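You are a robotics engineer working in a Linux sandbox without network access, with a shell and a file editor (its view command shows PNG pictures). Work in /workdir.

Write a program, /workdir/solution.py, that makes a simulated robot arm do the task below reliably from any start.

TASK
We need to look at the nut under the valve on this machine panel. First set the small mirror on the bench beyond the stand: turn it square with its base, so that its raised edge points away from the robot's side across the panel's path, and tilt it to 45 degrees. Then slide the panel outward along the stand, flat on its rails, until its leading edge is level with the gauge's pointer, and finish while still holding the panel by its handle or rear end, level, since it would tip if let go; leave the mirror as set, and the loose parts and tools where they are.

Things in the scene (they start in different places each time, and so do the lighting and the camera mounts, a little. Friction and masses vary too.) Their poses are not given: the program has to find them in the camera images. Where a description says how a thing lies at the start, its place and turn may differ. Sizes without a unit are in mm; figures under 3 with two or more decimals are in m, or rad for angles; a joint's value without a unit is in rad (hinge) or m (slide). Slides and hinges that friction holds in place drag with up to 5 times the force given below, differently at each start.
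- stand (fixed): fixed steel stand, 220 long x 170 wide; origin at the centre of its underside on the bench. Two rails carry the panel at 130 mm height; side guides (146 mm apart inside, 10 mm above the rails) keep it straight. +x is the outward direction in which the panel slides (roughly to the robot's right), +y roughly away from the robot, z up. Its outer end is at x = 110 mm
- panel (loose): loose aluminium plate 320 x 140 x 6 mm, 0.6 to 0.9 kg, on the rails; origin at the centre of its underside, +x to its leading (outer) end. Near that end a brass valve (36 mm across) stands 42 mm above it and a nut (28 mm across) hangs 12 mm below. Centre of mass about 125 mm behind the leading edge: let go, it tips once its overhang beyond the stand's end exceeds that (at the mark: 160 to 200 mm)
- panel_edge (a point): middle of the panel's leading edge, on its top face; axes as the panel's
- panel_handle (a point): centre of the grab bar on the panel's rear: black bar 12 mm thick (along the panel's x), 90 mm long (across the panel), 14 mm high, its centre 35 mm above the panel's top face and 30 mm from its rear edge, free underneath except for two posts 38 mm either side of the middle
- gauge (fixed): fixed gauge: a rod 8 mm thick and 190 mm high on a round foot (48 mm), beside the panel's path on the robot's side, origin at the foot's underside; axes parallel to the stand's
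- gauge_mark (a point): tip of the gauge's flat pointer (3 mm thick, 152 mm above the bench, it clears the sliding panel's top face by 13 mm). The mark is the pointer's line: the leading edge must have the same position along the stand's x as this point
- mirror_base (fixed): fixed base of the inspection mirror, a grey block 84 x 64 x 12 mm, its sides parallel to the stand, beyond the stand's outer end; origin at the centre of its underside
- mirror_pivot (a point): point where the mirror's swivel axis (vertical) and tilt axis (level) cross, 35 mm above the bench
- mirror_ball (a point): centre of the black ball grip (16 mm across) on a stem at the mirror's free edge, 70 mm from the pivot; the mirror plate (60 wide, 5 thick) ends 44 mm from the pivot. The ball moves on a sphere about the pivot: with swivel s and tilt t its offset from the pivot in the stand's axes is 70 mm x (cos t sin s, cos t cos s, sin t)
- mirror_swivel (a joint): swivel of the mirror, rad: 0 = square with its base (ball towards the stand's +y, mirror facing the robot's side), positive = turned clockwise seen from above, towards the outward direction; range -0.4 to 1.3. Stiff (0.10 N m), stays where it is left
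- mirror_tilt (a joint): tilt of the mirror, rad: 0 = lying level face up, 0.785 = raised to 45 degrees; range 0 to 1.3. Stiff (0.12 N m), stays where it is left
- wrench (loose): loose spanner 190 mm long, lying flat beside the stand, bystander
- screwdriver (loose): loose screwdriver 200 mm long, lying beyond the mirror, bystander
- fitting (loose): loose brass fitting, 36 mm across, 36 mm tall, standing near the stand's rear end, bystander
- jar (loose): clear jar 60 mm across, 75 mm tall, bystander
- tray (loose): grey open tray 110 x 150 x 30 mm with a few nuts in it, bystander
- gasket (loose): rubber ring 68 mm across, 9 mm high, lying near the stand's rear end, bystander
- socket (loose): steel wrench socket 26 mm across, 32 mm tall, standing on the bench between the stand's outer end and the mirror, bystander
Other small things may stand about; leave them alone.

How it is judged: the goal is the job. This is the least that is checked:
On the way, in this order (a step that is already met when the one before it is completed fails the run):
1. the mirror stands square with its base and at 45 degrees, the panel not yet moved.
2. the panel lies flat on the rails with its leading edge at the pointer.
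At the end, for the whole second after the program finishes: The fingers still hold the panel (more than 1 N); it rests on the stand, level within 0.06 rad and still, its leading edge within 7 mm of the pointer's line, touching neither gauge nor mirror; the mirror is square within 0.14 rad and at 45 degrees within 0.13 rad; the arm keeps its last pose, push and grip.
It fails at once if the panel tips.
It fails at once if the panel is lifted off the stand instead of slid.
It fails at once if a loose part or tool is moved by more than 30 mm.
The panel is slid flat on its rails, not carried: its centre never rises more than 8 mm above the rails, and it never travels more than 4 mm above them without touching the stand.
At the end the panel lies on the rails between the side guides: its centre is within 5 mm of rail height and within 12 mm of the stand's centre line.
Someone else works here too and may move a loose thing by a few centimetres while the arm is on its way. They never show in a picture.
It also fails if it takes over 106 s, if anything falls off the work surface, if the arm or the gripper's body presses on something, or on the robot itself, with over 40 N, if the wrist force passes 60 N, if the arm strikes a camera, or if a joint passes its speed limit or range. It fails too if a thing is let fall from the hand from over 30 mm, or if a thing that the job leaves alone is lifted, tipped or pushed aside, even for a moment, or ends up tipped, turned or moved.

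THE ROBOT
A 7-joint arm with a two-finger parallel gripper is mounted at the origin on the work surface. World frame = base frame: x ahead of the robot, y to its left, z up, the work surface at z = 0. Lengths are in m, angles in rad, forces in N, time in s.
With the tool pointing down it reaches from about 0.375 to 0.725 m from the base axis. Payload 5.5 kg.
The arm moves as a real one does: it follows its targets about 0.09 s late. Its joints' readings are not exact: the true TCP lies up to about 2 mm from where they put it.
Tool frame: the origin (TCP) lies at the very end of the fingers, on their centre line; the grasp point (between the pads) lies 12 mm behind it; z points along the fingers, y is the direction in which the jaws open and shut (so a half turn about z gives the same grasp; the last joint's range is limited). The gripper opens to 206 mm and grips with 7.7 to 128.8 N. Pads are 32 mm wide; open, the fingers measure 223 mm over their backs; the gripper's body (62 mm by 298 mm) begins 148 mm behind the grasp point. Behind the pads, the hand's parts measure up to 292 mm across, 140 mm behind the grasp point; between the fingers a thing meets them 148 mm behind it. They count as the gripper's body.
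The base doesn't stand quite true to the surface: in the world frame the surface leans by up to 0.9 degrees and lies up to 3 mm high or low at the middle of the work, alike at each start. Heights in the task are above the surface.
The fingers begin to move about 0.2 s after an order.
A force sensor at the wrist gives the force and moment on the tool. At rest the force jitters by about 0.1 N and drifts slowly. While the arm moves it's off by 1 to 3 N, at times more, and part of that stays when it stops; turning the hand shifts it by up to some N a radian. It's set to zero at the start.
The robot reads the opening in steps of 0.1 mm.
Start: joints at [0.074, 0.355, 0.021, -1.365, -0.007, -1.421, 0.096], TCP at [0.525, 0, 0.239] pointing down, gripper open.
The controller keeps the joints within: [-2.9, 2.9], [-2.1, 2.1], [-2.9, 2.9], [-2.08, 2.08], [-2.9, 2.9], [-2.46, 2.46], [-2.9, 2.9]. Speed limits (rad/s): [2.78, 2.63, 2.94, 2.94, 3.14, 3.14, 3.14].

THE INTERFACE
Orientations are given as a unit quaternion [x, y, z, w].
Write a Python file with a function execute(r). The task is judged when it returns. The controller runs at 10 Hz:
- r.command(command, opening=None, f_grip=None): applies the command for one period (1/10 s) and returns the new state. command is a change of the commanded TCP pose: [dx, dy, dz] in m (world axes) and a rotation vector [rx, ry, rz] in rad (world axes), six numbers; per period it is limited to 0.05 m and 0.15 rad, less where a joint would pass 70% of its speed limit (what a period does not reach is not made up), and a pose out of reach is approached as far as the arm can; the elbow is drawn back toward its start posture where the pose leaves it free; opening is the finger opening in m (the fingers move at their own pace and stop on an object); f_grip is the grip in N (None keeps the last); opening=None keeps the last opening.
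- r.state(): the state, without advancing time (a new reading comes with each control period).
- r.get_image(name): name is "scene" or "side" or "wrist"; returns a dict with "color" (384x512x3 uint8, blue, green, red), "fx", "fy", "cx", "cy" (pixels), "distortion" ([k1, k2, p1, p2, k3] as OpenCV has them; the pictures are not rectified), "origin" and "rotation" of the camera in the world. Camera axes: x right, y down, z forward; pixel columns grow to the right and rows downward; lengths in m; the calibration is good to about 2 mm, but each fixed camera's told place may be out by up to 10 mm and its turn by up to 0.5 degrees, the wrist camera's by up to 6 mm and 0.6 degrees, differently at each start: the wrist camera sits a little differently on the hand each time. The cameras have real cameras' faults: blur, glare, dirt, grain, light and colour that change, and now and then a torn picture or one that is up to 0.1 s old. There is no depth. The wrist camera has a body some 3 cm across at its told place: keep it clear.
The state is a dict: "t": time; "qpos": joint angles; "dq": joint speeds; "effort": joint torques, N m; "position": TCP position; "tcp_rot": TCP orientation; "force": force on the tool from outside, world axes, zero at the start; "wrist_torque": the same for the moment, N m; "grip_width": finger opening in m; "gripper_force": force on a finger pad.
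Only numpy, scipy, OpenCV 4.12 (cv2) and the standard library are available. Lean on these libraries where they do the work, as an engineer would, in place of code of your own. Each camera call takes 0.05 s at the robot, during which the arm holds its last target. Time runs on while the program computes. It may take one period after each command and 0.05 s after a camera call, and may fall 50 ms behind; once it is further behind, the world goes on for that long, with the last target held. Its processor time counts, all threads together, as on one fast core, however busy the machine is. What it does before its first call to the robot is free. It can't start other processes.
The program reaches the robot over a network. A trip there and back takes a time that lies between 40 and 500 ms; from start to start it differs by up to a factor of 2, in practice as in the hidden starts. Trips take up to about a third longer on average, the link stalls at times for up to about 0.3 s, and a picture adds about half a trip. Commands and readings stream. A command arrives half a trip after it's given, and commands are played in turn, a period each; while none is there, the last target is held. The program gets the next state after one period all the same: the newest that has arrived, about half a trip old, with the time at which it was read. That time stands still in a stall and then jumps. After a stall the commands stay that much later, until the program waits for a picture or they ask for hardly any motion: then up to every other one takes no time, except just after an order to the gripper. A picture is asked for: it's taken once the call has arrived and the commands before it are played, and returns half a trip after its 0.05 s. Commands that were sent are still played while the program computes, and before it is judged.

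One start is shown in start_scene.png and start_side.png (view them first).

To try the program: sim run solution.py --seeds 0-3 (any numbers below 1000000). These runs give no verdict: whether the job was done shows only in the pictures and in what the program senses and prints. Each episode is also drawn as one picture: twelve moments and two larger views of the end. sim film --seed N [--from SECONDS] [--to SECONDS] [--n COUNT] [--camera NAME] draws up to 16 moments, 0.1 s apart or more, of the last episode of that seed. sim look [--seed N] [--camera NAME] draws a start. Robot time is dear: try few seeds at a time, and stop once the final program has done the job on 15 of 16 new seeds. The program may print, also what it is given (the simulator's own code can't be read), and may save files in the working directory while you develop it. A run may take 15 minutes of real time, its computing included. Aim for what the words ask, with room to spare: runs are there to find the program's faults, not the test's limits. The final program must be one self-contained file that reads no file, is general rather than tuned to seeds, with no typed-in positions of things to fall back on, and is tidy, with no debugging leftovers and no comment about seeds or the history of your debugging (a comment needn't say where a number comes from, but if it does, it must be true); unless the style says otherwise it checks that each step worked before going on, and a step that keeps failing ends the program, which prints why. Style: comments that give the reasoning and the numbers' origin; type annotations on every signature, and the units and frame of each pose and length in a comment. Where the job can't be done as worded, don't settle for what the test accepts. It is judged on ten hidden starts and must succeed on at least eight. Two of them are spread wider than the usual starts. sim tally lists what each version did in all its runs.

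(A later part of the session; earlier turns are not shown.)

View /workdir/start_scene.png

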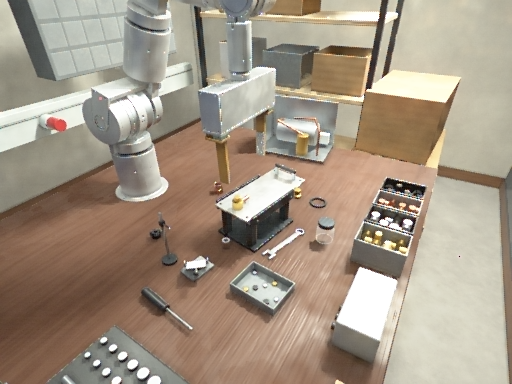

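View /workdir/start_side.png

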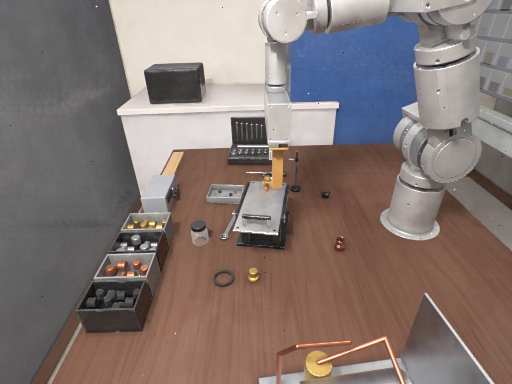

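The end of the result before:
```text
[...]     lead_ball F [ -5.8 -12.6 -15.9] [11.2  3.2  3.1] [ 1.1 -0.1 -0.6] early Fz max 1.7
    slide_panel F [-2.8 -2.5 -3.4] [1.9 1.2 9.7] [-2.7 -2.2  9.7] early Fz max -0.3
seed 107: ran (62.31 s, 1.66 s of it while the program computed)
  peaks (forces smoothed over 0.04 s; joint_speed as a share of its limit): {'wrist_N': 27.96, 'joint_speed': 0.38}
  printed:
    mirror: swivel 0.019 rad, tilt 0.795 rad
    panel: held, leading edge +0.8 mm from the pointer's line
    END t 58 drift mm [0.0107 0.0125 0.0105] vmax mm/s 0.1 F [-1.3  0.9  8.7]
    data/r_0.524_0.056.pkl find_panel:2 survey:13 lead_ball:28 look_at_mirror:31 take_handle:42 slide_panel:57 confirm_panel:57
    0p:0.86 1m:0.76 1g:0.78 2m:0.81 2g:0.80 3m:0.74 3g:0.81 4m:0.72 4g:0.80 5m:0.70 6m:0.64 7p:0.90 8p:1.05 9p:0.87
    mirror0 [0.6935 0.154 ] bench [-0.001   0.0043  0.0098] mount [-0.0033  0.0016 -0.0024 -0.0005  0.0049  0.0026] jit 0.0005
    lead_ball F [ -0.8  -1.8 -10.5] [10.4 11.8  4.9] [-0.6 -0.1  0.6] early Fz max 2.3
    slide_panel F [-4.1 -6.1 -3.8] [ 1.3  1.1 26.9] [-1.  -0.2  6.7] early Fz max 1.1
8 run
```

```bash
cd /workdir; python3 dev/chk.py data/r_*; cp m.png m0.png; python3 -c "
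import pickle,glob,cv2,numpy as np
t=[]
for f in sorted(glob.glob('data/r_*')):
    L=pickle.load(open(f,'rb')); g=[cv2.cvtColor(i['color'],6)[140:360,110:400].astype('f4') for i in (L['first'],L['extra'][0])]
    g=[np.clip((x-x.mean())/x.std()*50+120,0,255).astype('u1') for x in g]
    t.append(cv2.resize(np.dstack([g[1],g[1],g[0]]),(400,304)))
cv2.imwrite('m.png',np.vstack([cv2.imread('m0.png'),np.hstack(t[:4]),np.hstack(t[4:])]))"; sed -n '/^# -* the arm/,$p' solution.py; awk 'length>120' solution.py
```

View /workdir/m.png

```text
data/r_0.436_0.034.pkl edge-mark -5.0 mm pitch 0.003 y -2.1 dz -0.3
data/r_0.452_-0.004.pkl edge-mark 1.2 mm pitch 0.007 y 1.4 dz 1.4
data/r_0.465_0.122.pkl edge-mark -1.5 mm pitch 0.003 y 1.1 dz 0.5
data/r_0.524_0.056.pkl edge-mark -2.4 mm pitch 0.007 y 1.7 dz -0.9
data/r_0.536_0.048.pkl edge-mark 0.8 mm pitch -0.003 y 0.9 dz 1.2
data/r_0.560_0.137.pkl edge-mark 0.9 mm pitch -0.015 y -0.4 dz 0.3
data/r_0.566_0.181.pkl edge-mark -3.2 mm pitch 0.012 y 1.0 dz 1.1
data/r_0.609_0.105.pkl edge-mark -2.1 mm pitch 0.017 y 2.2 dz -0.6
# ---------------------------------------------------------------------------------- the arm

def hand_rotation(pose: Array) -> Rotation:
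    """The tool's orientation (world frame) for a hand pose."""
    return Rotation.from_rotvec([*pose[4:], 0]) * Rotation.from_euler("xz", [np.pi, pose[3]])


def eased(duration: float) -> Array:
    """Shares of a way, one per period, that start and stop softly; the peak speed is pi/2 of the mean."""
    count = int(np.ceil(duration / PERIOD))
    return (1 - np.cos(np.pi * np.arange(1, count + 1) / count)) / 2


class Arm:
    """Commands hand poses. The link is slow, so motions are planned ahead and then waited for."""

    def __init__(self, robot: Any) -> None:
        self.robot = robot
        self.state = robot.state()
        self.position = np.array(self.state["position"])  # commanded TCP; m, world frame
        self.rotation = Rotation.from_quat(self.state["tcp_rot"])
        self.pose = np.r_[self.position, 0, 0, 0]

    def step(self, pose: Array, opening: float | None = None, grip: float | None = None) -> None:
        """Command a hand pose, and if given an opening (m) and grip (N), for one period."""
        rotation = hand_rotation(pose)
        change = np.r_[pose[:3] - self.position, (rotation * self.rotation.inv()).as_rotvec()]
        self.state = self.robot.command(change, opening, grip)
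        self.pose, self.position, self.rotation = pose, pose[:3], rotation

    def move(self, goal: Array, speed: float = 0.35, opening: float | None = None) -> None:
        """Go straight to a hand pose at a peak `speed` (m/s), turning at 90% of the allowed 1.5 rad/s."""
        start, way = self.pose, goal - self.pose
        duration = np.pi / 2 * max(np.linalg.norm(way[:3]) / speed, np.linalg.norm(way[3:]) / 1.35, 0.25)
        for count, share in enumerate(eased(duration)):
            self.step(start + share * way, None if count else opening)

    def wait(self, duration: float, done: Callable[[], bool] = lambda: False) -> bool:
        """Hold the pose for `duration` (s) or until `done`; says whether it is done."""
        for _ in range(round(duration / PERIOD)):
            if done():
                break
            self.step(self.pose)
        return done()

    def still(self) -> bool:
        """Whether the newest reading shows the joints at rest."""
        return bool(np.abs(self.state["dq"]).max() < 0.03)

    def catch_up(self) -> None:
        """Hold the pose until the readings show where the commands so far have led."""
        self.wait(1.0)  # the slowest trip (0.67 s) and a stall (0.3 s)
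        self.wait(1.0, self.still)

    def arrived(self) -> bool:
        """Whether the hand rests within 2 mm and 0.01 rad of the commanded pose."""
        twist = (Rotation.from_quat(self.state["tcp_rot"]) * self.rotation.inv()).magnitude()
        return self.still() and np.linalg.norm(self.state["position"] - self.position) < 0.002 and twist < 0.01

    def settle(self) -> None:
        """Wait for the hand to arrive, and make up for motion that the controller left out."""
        for _ in range(3):
            if self.wait(2.0, self.arrived):  # well over the slowest trip plus a stall
                return
            if np.linalg.norm(self.force()) > 15:  # far beyond the sensor's drift, N
                raise Failure("the hand ran into something")
            if self.still():
                self.position = np.array(self.state["position"])
                self.rotation = Rotation.from_quat(self.state["tcp_rot"])
                self.step(self.pose)
        raise Failure(f"the hand does not reach {np.round(self.pose[:3], 3)} m")

    def force(self) -> Array:
        """The newest force on the tool; N, world frame."""
        return np.array(self.state["force"])

    def mean_force(self) -> Array:
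        """The force on the resting tool over half a second; N, world frame."""
        readings = []
        for _ in range(5):
            self.step(self.pose)
            readings.append(self.force())
        return np.mean(readings, axis=0)

    def grasp(self, width: float, grip: float) -> bool:
        """Close with `grip` (N); says whether the fingers hold something `width` (m) thick."""
        self.step(self.pose, 0.0, grip)
        self.wait(3.0, lambda: self.holds(width))
        self.wait(0.3)
        return self.holds(width)

    def holds(self, width: float) -> bool:
        """Whether the pads press on something `width` (m) thick, within 3 mm."""
        return abs(self.state["grip_width"] - width) < 0.003 and self.state["gripper_force"] > 4

    def release(self, opening: float) -> None:
        """Open the fingers to `opening` (m) and wait for them."""
        self.step(self.pose, opening)
        if not self.wait(3.0, lambda: self.state["grip_width"] > opening - 0.005):
            raise Failure("the fingers do not open")

    def picture(self) -> dict[str, Any]:
        """A wrist picture, once the arm's lag (0.09 s), its sway and a stale frame (0.1 s) are past."""
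        self.wait(0.4)
        return self.robot.get_image("wrist")


def wrist_offset(pose: Array) -> Array:
    """From the shoulder to the wrist (m, world axes) for a hand pose.

    Fitted to the arm's readings: the wrist is 0.53 m behind the TCP and the shoulder 0.35 m high.
    Between 0.55 and 0.82 m apart they leave the elbow bent by 1.8 to 0.65 rad.
    """
    return pose[:3] - hand_rotation(pose).apply([0, 0, 0.53]) - [0, 0, 0.35]


def within_reach(pose: Array) -> Array:
    """The hand pose, drawn in level toward the base if need be: at full stretch the elbow flips."""
    wrist = wrist_offset(pose)
    excess = max(0.0, 1 - np.sqrt(0.82 ** 2 - wrist[2] ** 2) / np.linalg.norm(wrist[:2]))
    return np.r_[pose[:2] - excess * wrist[:2], pose[2:]]


def viewpoint(target: Array, heading: float, pitch: float, distance: float) -> Array:
    """A hand pose that shows `target` (m, world frame) from `distance` (m) beyond the TCP.

    `pitch` swings the camera out along the heading; it is changed as far as that eases the reach.
    """
    def pose_at(angle: float) -> Array:
        pose = np.array([0, 0, 0, heading, -angle * np.sin(heading), angle * np.cos(heading)])
        # The middle of the picture's free part lies at about x = 45, y = -18 mm in the tool frame.
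        pose[:3] = target - hand_rotation(pose).apply([0.045, -0.018, distance])
        return pose

    def cost(angle: float) -> float:
        span = np.linalg.norm(wrist_offset(pose_at(angle)))
        return abs(angle - pitch) + 10 * max(0.55 - span, span - 0.78, 0.0)

    return within_reach(pose_at(min(np.linspace(-0.3, 0.35, 27), key=cost)))


def upright(scene: Scene, point: Array, yaw: float) -> Array:
    """The hand pose square to the bench with the TCP at `point` (m, bench frame), jaws along `yaw`."""
    return np.r_[scene.to_world(point), yaw + np.pi / 2, scene.values["bench"][1:]]


# ---------------------------------------------------------------------------------- looking

def on_stand(panel: Array, x: float, y: float, z: float) -> Array:
    """The point (m, bench frame) that is x, y (stand axes) from the panel's centre and z above the bench."""
    return np.r_[panel[:2], 0] + turn(panel[2]) @ [x, y, z]


def keep_panel(scene: Scene, seen: Sighting) -> Array:
    """Enter a sighting of the panel and return its fitted pose.

    It gets a pose of its own in each view, since someone may shift it in between.
    """
    place, _, skew = seen.keys
    scene.declare(place, seen.pose[:2], 0.05)
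    scene.declare(skew, [0.0], 0.005)
    scene.sightings.append(seen)
    scene.solve()
    return scene.pose(seen.keys)


def panel_keys(view: View) -> tuple[str, str, str]:
    """The unknowns that make up the panel's pose in this view."""
    return f"panel, {view.name}", "yaw", f"skew, {view.name}"


def find_panel(arm: Arm, scene: Scene) -> Sighting:
    """Look over the bench from high up for the panel, which also gives the stand's yaw."""
    start = arm.pose
    outward = -np.pi / 2  # roughly to the robot's right
    # 0.2 m above the start the picture covers about 0.7 by 0.35 m; shifts (m, world frame).
    for shift in ((-0.025, 0.05), (-0.075, 0.20), (0.0, -0.10)):
        arm.move(start + np.r_[shift, 0.2, 0, 0, 0])
        view = scene.add_view(arm.picture())
        seen = scene.sight(view, panel_outline, panel_keys(view), np.r_[arm.pose[:2], outward, 0], (0.28, 0.19),
                           0.006, [(outward + turned, 0) for turned in np.linspace(-0.6, 0.6, 31)])
        if seen and seen.score > 0.35:
            scene.declare("yaw", [seen.pose[2] + seen.pose[3]], 0.1)
            keep_panel(scene, seen)
            return seen
    raise Failure("the panel is not to be seen")


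def sight_panel(arm: Arm, scene: Scene, panel: Array, reach: float = 0.07) -> Sighting | None:
    """Take a picture and find the panel within `reach` (m, along the rails) of its last pose."""
    view = scene.add_view(arm.picture())
    return scene.sight(view, panel_outline, panel_keys(view), panel, (reach, 0.016), 0.002,
                       [(panel[2], skew) for skew in (-0.02, 0, 0.02)])


def agreeing(sightings: list[Sighting]) -> list[Sighting]:
    """Those within 25 mm of the best one, best first; the mount's error explains no more than that."""
    ranked = sorted(sightings, key=lambda seen: -seen.score)
    return [seen for seen in ranked if np.linalg.norm(seen.pose[:2] - ranked[0].pose[:2]) < 0.025]


# Heading from the stand's +y, and pitch; rad. The mount's error turns with the hand, so opposite
# headings reveal it; the pitch gives depth and dodges glare. The later ones are spares.
SURVEY_STANCES = ((0.0, 0.0), (1.4, 0.2), (0.0, 0.25), (-1.4, 0.2), (-0.7, 0.35), (-1.2, -0.1), (0.7, 0.35),
                  (1.2, -0.1))
CHECK_STANCES = ((0.0, 0.0), (0.7, 0.2), (0.0, 0.25), (-0.7, 0.2))
VIEW_DISTANCE, VIEW_HEIGHT = 0.21, 0.06  # m; together they keep the fingers above TRAVEL_Z


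def survey(arm: Arm, scene: Scene, panel: Array) -> Array:
    """Find the gauge and the mirror, calibrating the camera on them; returns the mirror's pose."""
    yaw = panel[2]
    # Where to search, m: the mark lies 160 to 200 mm beyond the stand's end, which the panel starts
    # just over; the gauge stands beside the panel's path, the mirror under it.
    mirror_area = on_stand(panel, PANEL_LENGTH / 2 + 0.14, 0.0, 0.0)[:2]
    gauge_area = on_stand(panel, PANEL_LENGTH / 2 + 0.16, -PANEL_WIDTH / 2 - 0.04, 0.0)[:2]
    mirrors: list[Sighting] = []
    gauges: list[Sighting] = []
    for heading, pitch in SURVEY_STANCES:
        middle = [agreeing(found)[0].pose[:2] if found else area
                  for found, area in ((mirrors, mirror_area), (gauges, gauge_area))]
        # The ball reaches out on the far side, so the mirror gets the larger share of the picture.
        target = np.r_[np.average(middle, axis=0, weights=(2, 1)), VIEW_HEIGHT]
        arm.move(viewpoint(target, yaw + np.pi / 2 + heading, pitch, VIEW_DISTANCE))
        view = scene.add_view(arm.picture())
        mirror = scene.sight(view, mirror_outline, ("pivot", "yaw", "mirror"), np.r_[mirror_area, yaw, 0, 0],
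                             (0.10, 0.06), 0.003, product([yaw], np.arange(-0.4, 1.35, 0.12), (0.1, 0.35, 0.6, 0.85)))
        gauge = scene.sight(view, gauge_outline, ("gauge", "yaw"), np.r_[gauge_area, yaw], (0.10, 0.05), 0.002,
                            [[yaw]])
        mirrors += [mirror] if mirror else []
        gauges += [gauge] if gauge else []
        if min(len(agreeing(mirrors)), len(agreeing(gauges))) >= 4:
            break
    mirrors, gauges = agreeing(mirrors), agreeing(gauges)
    if min(len(mirrors), len(gauges)) < 2:
        raise Failure(f"too few clear views: {len(mirrors)} of the mirror, {len(gauges)} of the gauge")
    scene.declare("pivot", mirrors[0].pose[:2], 0.05)
    scene.declare("mirror", mirrors[0].pose[3:], 0.5)
    scene.declare("gauge", gauges[0].pose[:2], 0.05)
    scene.sightings += mirrors + gauges
    scene.solve()
    return scene.pose(mirrors[0].keys)


def look_at_mirror(arm: Arm, scene: Scene, mirror: Array) -> Array:
    """Measure the mirror's angles anew, over the joints' whole ranges; returns its pose."""
    yaw, key = mirror[2], f"mirror {len(scene.values)}"
    found: list[Sighting] = []
    for heading, pitch in CHECK_STANCES:
        arm.move(viewpoint(np.r_[mirror[:2], VIEW_HEIGHT], yaw + np.pi / 2 + heading, pitch, VIEW_DISTANCE))
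        seen = scene.sight(scene.add_view(arm.picture()), mirror_outline, ("pivot", "yaw", key), mirror,
                           (0.002, 0.002), 0.002, product([yaw], np.arange(-0.4, 1.35, 0.08), np.arange(0, 1.3, 0.08)))
        found += [seen] if seen else []
        if len(found) == 2:
            break
    if not found:
        raise Failure("the mirror is not to be seen after setting it")
    scene.declare(key, agreeing(found)[0].pose[3:], 0.5)
    scene.sightings += found
    scene.solve()
    return scene.pose(found[0].keys)


# ---------------------------------------------------------------------------------- the mirror

BALL_OPENING = 0.050  # m; 17 mm to spare on each side of the ball
BALL_GRIP = 16.0  # N; enough for the joints' drag (up to 10 N at the ball), yet the ball can roll
MIRROR_TOLERANCE = 0.06  # rad; under half of what the task allows
# m, in the stand's axes turned with the swivel. Holding the ball near the fingers' tips and a little
# toward their inner edge keeps them about 10 mm from the mirror's plate.
TCP_FROM_BALL = np.array([0.0, 0.002, -0.009])


def ball_grasp(scene: Scene, mirror: Array, height: float | None = None) -> Array:
    """The hand pose that holds the ball, or the one above it at `height` (m, bench frame).

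    The jaws lie along the tilt axis, so the stem passes between them at any tilt.
    """
    jaws = mirror[2] - mirror[3]
    point = ball_centre(mirror) + turn(jaws) @ TCP_FROM_BALL
    return upright(scene, point if height is None else np.r_[point[:2], height], jaws)


def held_angles(arm: Arm, scene: Scene, mirror: Array) -> Array:
    """The swivel and tilt (rad) that follow from the TCP's reading while the ball is held."""
    ball = scene.to_bench(arm.state["position"]) - turn(arm.pose[3] - np.pi / 2) @ TCP_FROM_BALL
    x, y, z = (ball - [*mirror[:2], PIVOT_Z]) @ turn(mirror[2])
    return np.array([np.arctan2(x, y), np.arctan2(z, np.hypot(x, y))])


def sweep_ball(arm: Arm, scene: Scene, mirror: Array) -> None:
    """Lead the held ball over its sphere to the goal, at under 40 mm/s; stops early if it jams.

    The joints' drag bends the arm by some 5 mm, or 0.1 rad of swivel. The arm's readings show
    that, so the aim is then put past the goal by what is missing.
    """
    aim, way = mirror[3:], MIRROR_GOAL - mirror[3:]
    for _ in range(3):
        for share in eased(0.3 + 3.0 * np.linalg.norm(way)):
            arm.step(ball_grasp(scene, np.r_[mirror[:3], aim + share * way]))
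            if np.linalg.norm(arm.force()) > 45:  # N; the wrist may take 60
                return
        arm.catch_up()
        aim, way = aim + way, np.clip(MIRROR_GOAL - held_angles(arm, scene, mirror), -0.15, 0.15)
        if np.abs(way).max() < 0.025:
            return


def lead_ball(arm: Arm, scene: Scene, mirror: Array) -> None:
    """Take the ball from above, bring it to the goal, let go and withdraw upward."""
    arm.move(within_reach(ball_grasp(scene, mirror, TRAVEL_Z)), opening=BALL_OPENING)
    arm.settle()
    arm.move(ball_grasp(scene, mirror), speed=0.15)
    arm.settle()
    if arm.grasp(BALL_DIAMETER, BALL_GRIP):
        sweep_ball(arm, scene, mirror)
    arm.release(BALL_OPENING)
    arm.move(within_reach(np.r_[arm.pose[:2], TRAVEL_Z, arm.pose[3:]]), speed=0.25)
    arm.step(arm.pose, FULL_OPENING)  # out of the camera's way


def set_mirror(arm: Arm, scene: Scene, mirror: Array) -> None:
    """Turn the mirror square and to 45 degrees, until the pictures confirm it."""
    for _ in range(3):
        lead_ball(arm, scene, mirror)
        mirror = look_at_mirror(arm, scene, mirror)
        print(f"mirror: swivel {mirror[3]:.3f} rad, tilt {mirror[4]:.3f} rad")
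        if np.abs(mirror[3:] - MIRROR_GOAL).max() < MIRROR_TOLERANCE:
            return
    raise Failure("the mirror does not come to square and 45 degrees")


# ---------------------------------------------------------------------------------- the panel

# N. The arm's joints stick and slip by about 1 mm, which against the rigid rails makes more than
# 60 N, faster than the link can answer. With a light grip the pads slip on the bar first, at
# about twice the grip: harmless, and still three times what holding the panel down takes.
HANDLE_GRIP = 14.0
SLIDE_SPEED = 0.035  # at its peak, m/s
# N. At 200 mm overhang 0.9 kg act 75 mm beyond the stand's end and the handle is 90 mm behind
# it, so 7.4 N on the handle keep the panel flat.
HOLD_DOWN = 9.0
# m/s per N. The arm's forces in a slide show roughly 14 N/mm, so the loop's time constant is
# 1.8 s: twice the longest delay of the link, which keeps it from swinging.
YIELD_RATE = 4e-5
# m. The friction in the arm's joints was measured to press the hand down with 25 N as it sets
# off; raising it by this much offsets most of that.
SAG = 0.0015


def handle_grasp(scene: Scene, panel: Array, height: float) -> Array:
    """The hand pose with the jaws across the handle and the TCP at `height` (m, bench frame)."""
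    jaws = panel[2] + panel[3]
    return upright(scene, np.r_[panel[:2], height] + turn(jaws) @ [PANEL_LENGTH / 2 - HANDLE_TO_EDGE, 0, 0], jaws)


def take_handle(arm: Arm, scene: Scene, panel: Array) -> tuple[Array, Array]:
    """Grip the handle; returns the panel's pose and the force reading (N, world frame) just before."""
    arm.move(viewpoint(np.r_[panel[:2], PANEL_TOP], panel[2] + np.pi / 2, 0.0, 0.17))
    if seen := sight_panel(arm, scene, panel):
        panel = keep_panel(scene, seen)
    for _ in range(3):
        # A last look from right above the handle, in case someone has shifted the panel.
        arm.move(within_reach(handle_grasp(scene, panel, TRAVEL_Z)))
        if seen := sight_panel(arm, scene, panel):
            panel = keep_panel(scene, seen)
        # The fingers stay wide open on the way down. Even after a later shift the bar is between
        # them, and closing draws it to the TCP, which fixes where the leading edge is.
        arm.move(within_reach(handle_grasp(scene, panel, TRAVEL_Z)))
        arm.settle()
        arm.move(handle_grasp(scene, panel, HANDLE_Z - PAD_DEPTH), speed=0.10)
        arm.settle()
        rest = arm.mean_force()
        if arm.grasp(HANDLE_THICKNESS, HANDLE_GRIP):
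            return panel, rest
        arm.release(FULL_OPENING)
    raise Failure("the fingers do not get hold of the handle")


def slide_panel(arm: Arm, scene: Scene, panel: Array, rest: Array) -> Array:
    """Push the gripped panel to the mark and hold it down; returns the pose it should then have.

    `rest` is the force reading (N, world frame) before the grasp.
    """
    stand = scene.lean() @ turn(panel[2])  # the stand's axes in the world frame
    mark = scene.to_world(np.r_[scene.values["gauge"], POINTER_TOP])
    start = arm.pose
    distance = (mark - start[:3]) @ stand[:, 0] - HANDLE_TO_EDGE
    if not 0 < distance < 0.3:  # m; the handle would not stay over the stand
        raise Failure(f"a slide of {distance:.3f} m is not plausible")
    give = np.zeros(2)  # how far the hand has yielded sideways and upward, m

    def push(share: float) -> Array:
        """Command this share of the way for a period; returns the force on the hand (N, stand axes)."""
        force = (arm.force() - rest) @ stand
        if np.linalg.norm(force) > 45 or not arm.holds(HANDLE_THICKNESS):
            raise Failure(f"the panel jams or slips, with {np.round(force)} N on the hand (stand axes)")
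        # The handle starts up to 50 mm behind the rails, where pressing it would tip the panel
        # backward. So the hold-down force sets in only once it is over them.
        travel = share * distance
        press = np.interp(travel, (0.06, 0.11), (0.0, HOLD_DOWN))
        give[:] = np.clip(give + PERIOD * YIELD_RATE * (force[1:] - [0, press]), -0.006, 0.006)
        lift = np.interp(travel, (0.0, 0.006), (0.0, SAG))
        # Any skew of the panel is taken out on the way.
        arm.step(start + np.r_[stand @ [travel, give[0], give[1] + lift], -share * panel[3], 0, 0])
        return force

    for share in eased(np.pi / 2 * distance / SLIDE_SPEED):
        push(share)
    # The joints can hunt for 10 s after the stop. The wait ends in time for the last pictures.
    calm, deadline = 0, min(arm.state["t"] + 25.0, TIME_LIMIT - 6.0)
    while arm.state["t"] < deadline:
        pressed = HOLD_DOWN / 2 < push(1.0)[2] < 2 * HOLD_DOWN
        short = (mark - arm.state["position"]) @ stand[:, 0] - HANDLE_TO_EDGE
        calm = calm + 1 if pressed and abs(short) < 0.0015 and arm.still() else 0
        if calm * PERIOD >= 1.0:
            return np.r_[on_stand(panel, distance, 0, 0)[:2], panel[2], 0]
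    raise Failure("the panel does not come to rest on the rails at the mark")


def confirm_panel(arm: Arm, scene: Scene, panel: Array) -> None:
    """Check in a picture of the panel's rear end that its leading edge is at the mark."""
    for _ in range(3):
        # A short reach, since the rails' bare ends look like the panel's rear edge.
        if seen := sight_panel(arm, scene, panel, reach=0.02):
            beyond = (seen.pose[:2] - scene.values["gauge"]) @ turn(panel[2])[:2, 0] + PANEL_LENGTH / 2
            if abs(beyond) < 0.004 and arm.holds(HANDLE_THICKNESS):
                print(f"panel: held, leading edge {1000 * beyond:+.1f} mm from the pointer's line")
                return
    raise Failure("the pictures do not confirm the panel at the mark")


def execute(r: Any) -> None:
    """Do the job. If a step fails the arm stays as it is, so a gripped panel is never let go."""
    arm, scene = Arm(r), Scene()
    try:
        overview = find_panel(arm, scene)
        mirror = survey(arm, scene, scene.pose(overview.keys))
        set_mirror(arm, scene, mirror)
        panel, rest = take_handle(arm, scene, scene.pose(overview.keys))
        panel = slide_panel(arm, scene, panel, rest)
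        confirm_panel(arm, scene, panel)
    except Failure as failure:
        print(f"stopped: {failure}")
```

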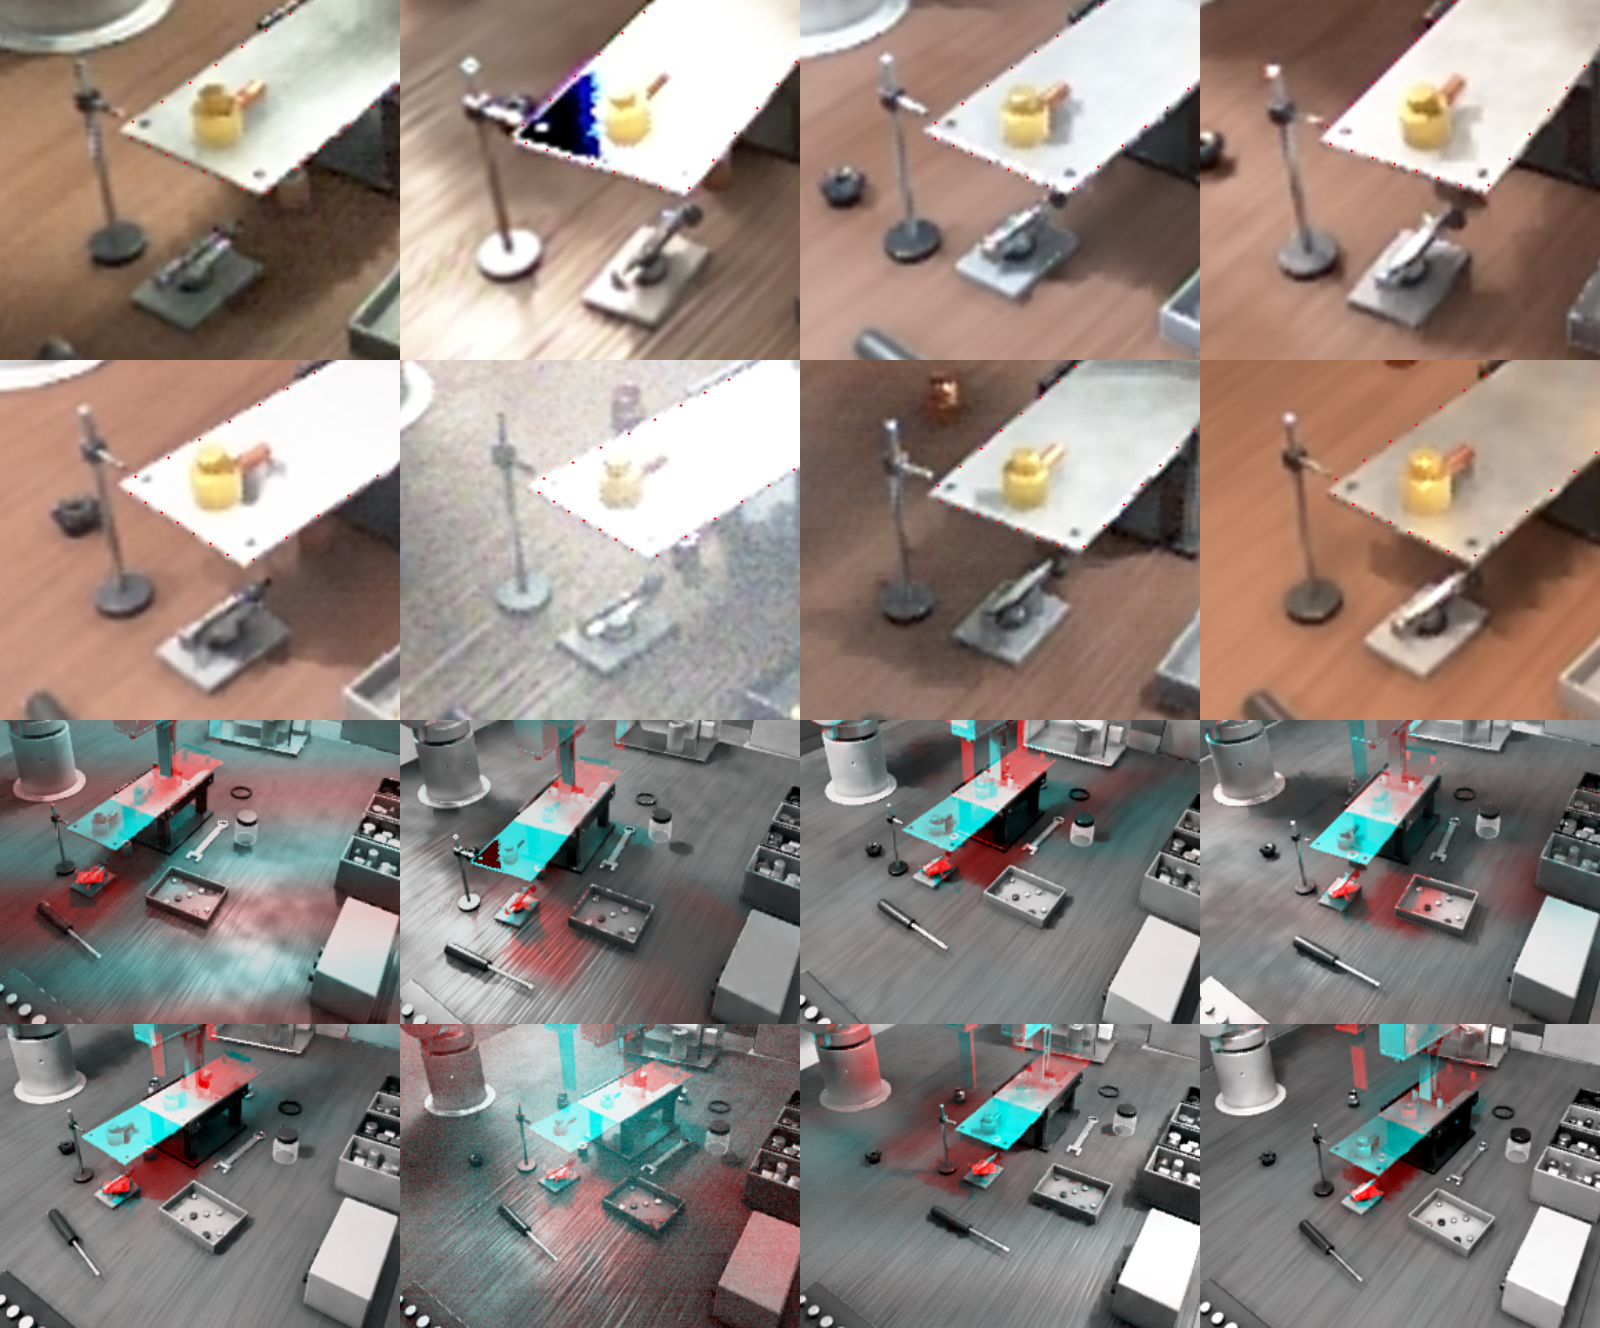

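```bash
cd /workdir; sed -i "s/    The joints' drag bends the arm/    The mirror's drag bends the arm/; s/enough for the joints' drag (up to/enough for the mirror's drag (up to/" solution.py; sim run solution.py --seeds 108-115; sim tally | tail -20
```

```text
seed 108: ran (55.39 s, 1.92 s of it while the program computed)
  peaks (forces smoothed over 0.04 s; joint_speed as a share of its limit): {'wrist_N': 15.56, 'joint_speed': 0.39}
  printed:
    mirror: swivel 0.036 rad, tilt 0.823 rad
    panel: held, leading edge -0.1 mm from the pointer's line
seed 109: ran (53.57 s, 1.9 s of it while the program computed)
  peaks (forces smoothed over 0.04 s; joint_speed as a share of its limit): {'wrist_N': 17.5, 'joint_speed': 0.4}
  printed:
    mirror: swivel 0.037 rad, tilt 0.808 rad
    panel: held, leading edge +0.6 mm from the pointer's line
seed 110: ran (51.24 s, 1.68 s of it while the program computed)
  peaks (forces smoothed over 0.04 s; joint_speed as a share of its limit): {'wrist_N': 13.98, 'joint_speed': 0.4}
  printed:
    mirror: swivel 0.004 rad, tilt 0.845 rad
    panel: held, leading edge +0.2 mm from the pointer's line
seed 111: ran (53.83 s, 1.77 s of it while the program computed)
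  peaks (forces smoothed over 0.04 s; joint_speed as a share of its limit): {'wrist_N': 21.86, 'joint_speed': 0.39}
  printed:
    mirror: swivel -0.002 rad, tilt 0.808 rad
    panel: held, leading edge -0.1 mm from the pointer's line
seed 112: ran (54.08 s, 1.62 s of it while the program computed)
  peaks (forces smoothed over 0.04 s; joint_speed as a share of its limit): {'wrist_N': 27.66, 'joint_speed': 0.4}
  printed:
    mirror: swivel 0.013 rad, tilt 0.821 rad
    panel: held, leading edge +1.2 mm from the pointer's line
seed 113: ran (56.31 s, 1.82 s of it while the program computed)
  peaks (forces smoothed over 0.04 s; joint_speed as a share of its limit): {'wrist_N': 22.48, 'joint_speed': 0.4}
  printed:
    mirror: swivel 0.014 rad, tilt 0.814 rad
    panel: held, leading edge +0.1 mm from the pointer's line
seed 114: ran (54.96 s, 1.7 s of it while the program computed)
  peaks (forces smoothed over 0.04 s; joint_speed as a share of its limit): {'wrist_N': 25.72, 'joint_speed': 0.39}
  printed:
    mirror: swivel 0.029 rad, tilt 0.828 rad
    panel: held, leading edge +0.2 mm from the pointer's line
seed 115: ran (57.94 s, 1.85 s of it while the program computed)
  peaks (forces smoothed over 0.04 s; joint_speed as a share of its limit): {'wrist_N': 15.51, 'joint_speed': 0.38}
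  printed:
    mirror: swivel 0.037 rad, tilt 0.819 rad
    panel: held, leading edge +0.1 mm from the pointer's line
seed 108 drawn, picture: /workdir/pics/film_40_108.png
seed 109 drawn, picture: /workdir/pics/film_40_109.png
seed 110 drawn, picture: /workdir/pics/film_40_110.png
seed 111 drawn, picture: /workdir/pics/film_40_111.png
seed 112 drawn, picture: /workdir/pics/film_40_112.png
seed 113 drawn, picture: /workdir/pics/film_40_113.png
seed 114 drawn, picture: /workdir/pics/film_40_114.png
seed 115 drawn, picture: /workdir/pics/film_40_115.png
8 run
version 1, dev/e0.py: 1 runs, on seeds 0; peak wrist force 4 N, highest fall 0 mm, largest shift of a thing to be left alone 0 mm
version 2, dev/e1.py: 3 runs, on seeds 0-2; peak wrist force 4 N, highest fall 0 mm, largest shift of a thing to be left alone 0 mm
version 3, dev/e2.py: 5 runs, on seeds 0,6,8-9,13; peak wrist force 43 N, highest fall 0 mm, largest shift of a thing to be left alone 0 mm
version 4, dev/run.py: 1 runs, on seeds 9; peak wrist force 27 N, highest fall 0 mm, largest shift of a thing to be left alone 0 mm
version 5, dev/run.py: 3 runs, on seeds 0,6,13; peak wrist force 31 N, highest fall 0 mm, largest shift of a thing to be left alone 0 mm
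version 6, dev/run.py: 4 runs, on seeds 0-2,8; peak wrist force 60 N, highest fall 0 mm, largest shift of a thing to be left alone 0 mm
version 7, dev/run.py: 4 runs, on seeds 1,3-5; peak wrist force 32 N, highest fall 0 mm, largest shift of a thing to be left alone 0 mm
version 8, dev/back.py: 2 runs, on seeds 1,5; peak wrist force 29 N, highest fall 0 mm, largest shift of a thing to be left alone 0 mm
version 9, dev/run.py: 1 runs, on seeds 1; peak wrist force 30 N, highest fall 0 mm, largest shift of a thing to be left alone 0 mm
version 10, dev/run.py: 8 runs, on seeds 100-107; peak wrist force 28 N, highest fall 0 mm, largest shift of a thing to be left alone 0 mm
version 11, solution.py as it stands: 8 runs, on seeds 108-115; peak wrist force 28 N, highest fall 0 mm, largest shift of a thing to be left alone 0 mm
```

```bash
cd /workdir; python3 -c "
import cv2,numpy as np
t=[cv2.resize(cv2.imread(f'pics/film_40_{s}.png')[675:],(800,302)) for s in range(108,116)]
cv2.imwrite('m.png',np.vstack([np.hstack(t[i:i+2]) for i in range(0,8,2)]))"
```

View /workdir/m.png

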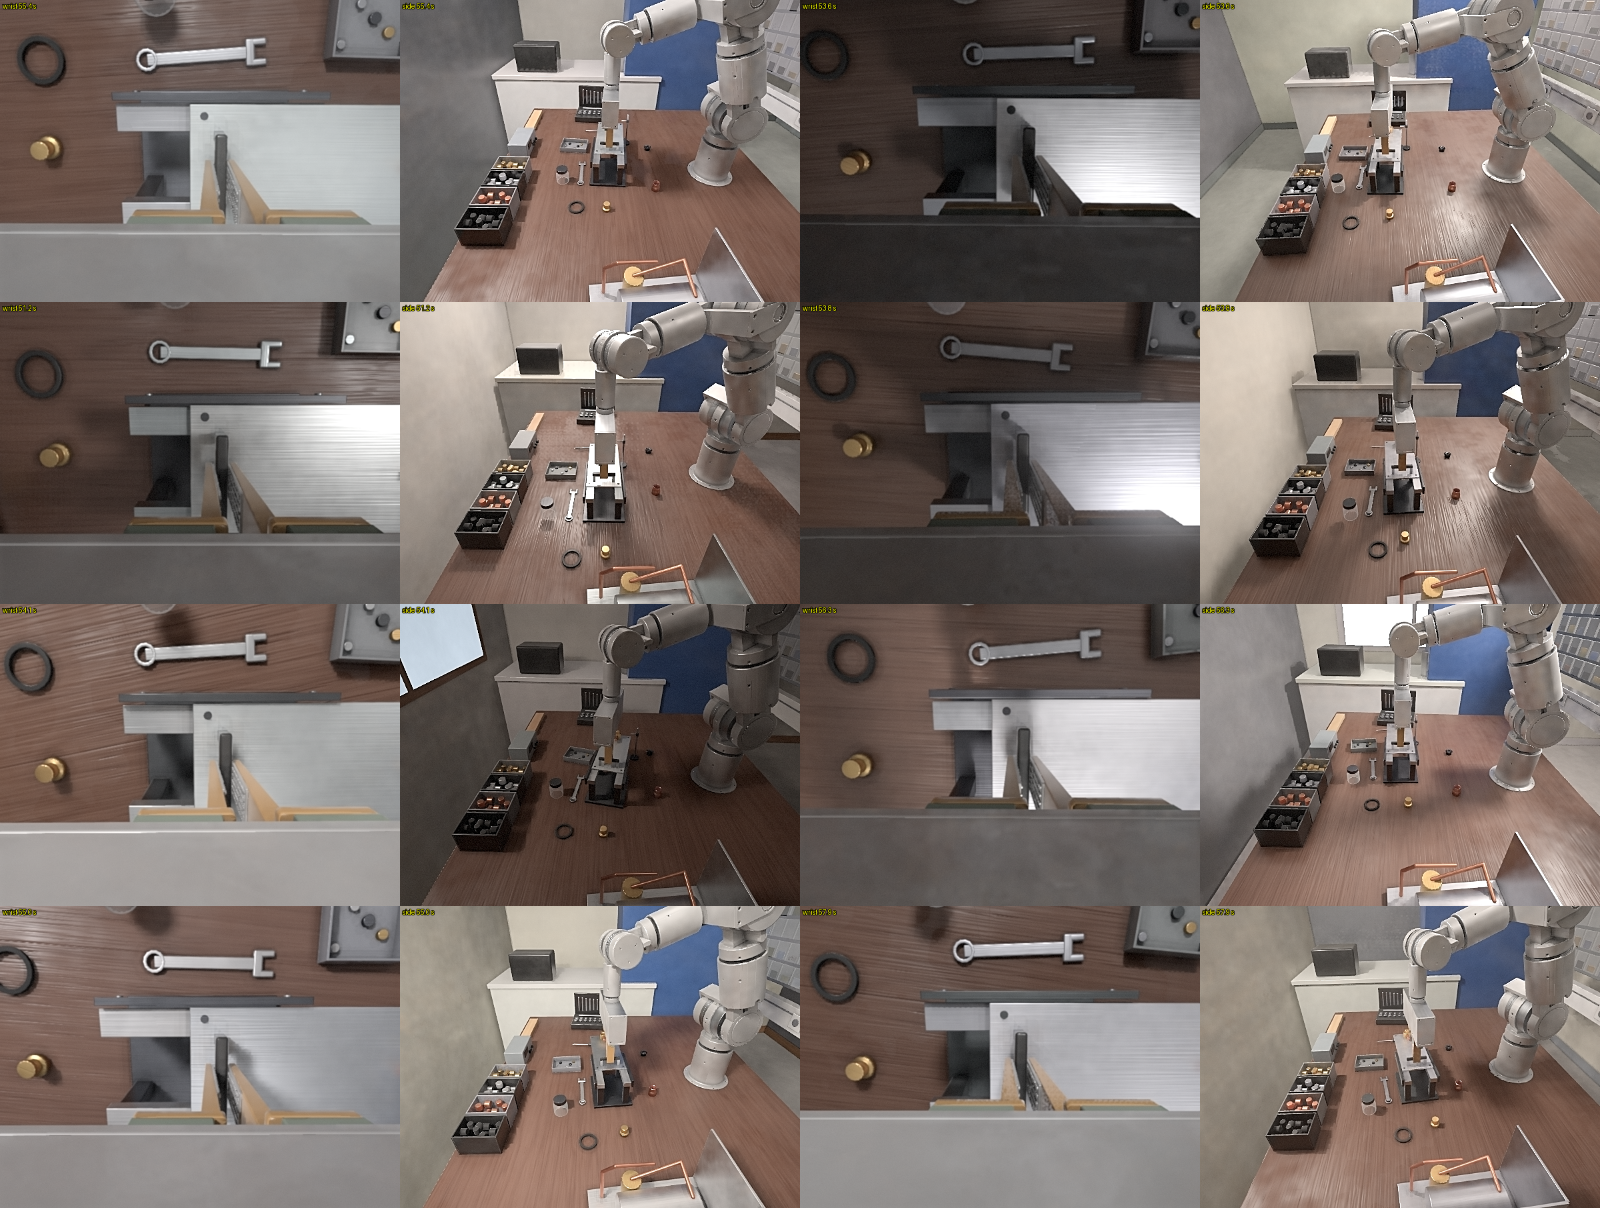

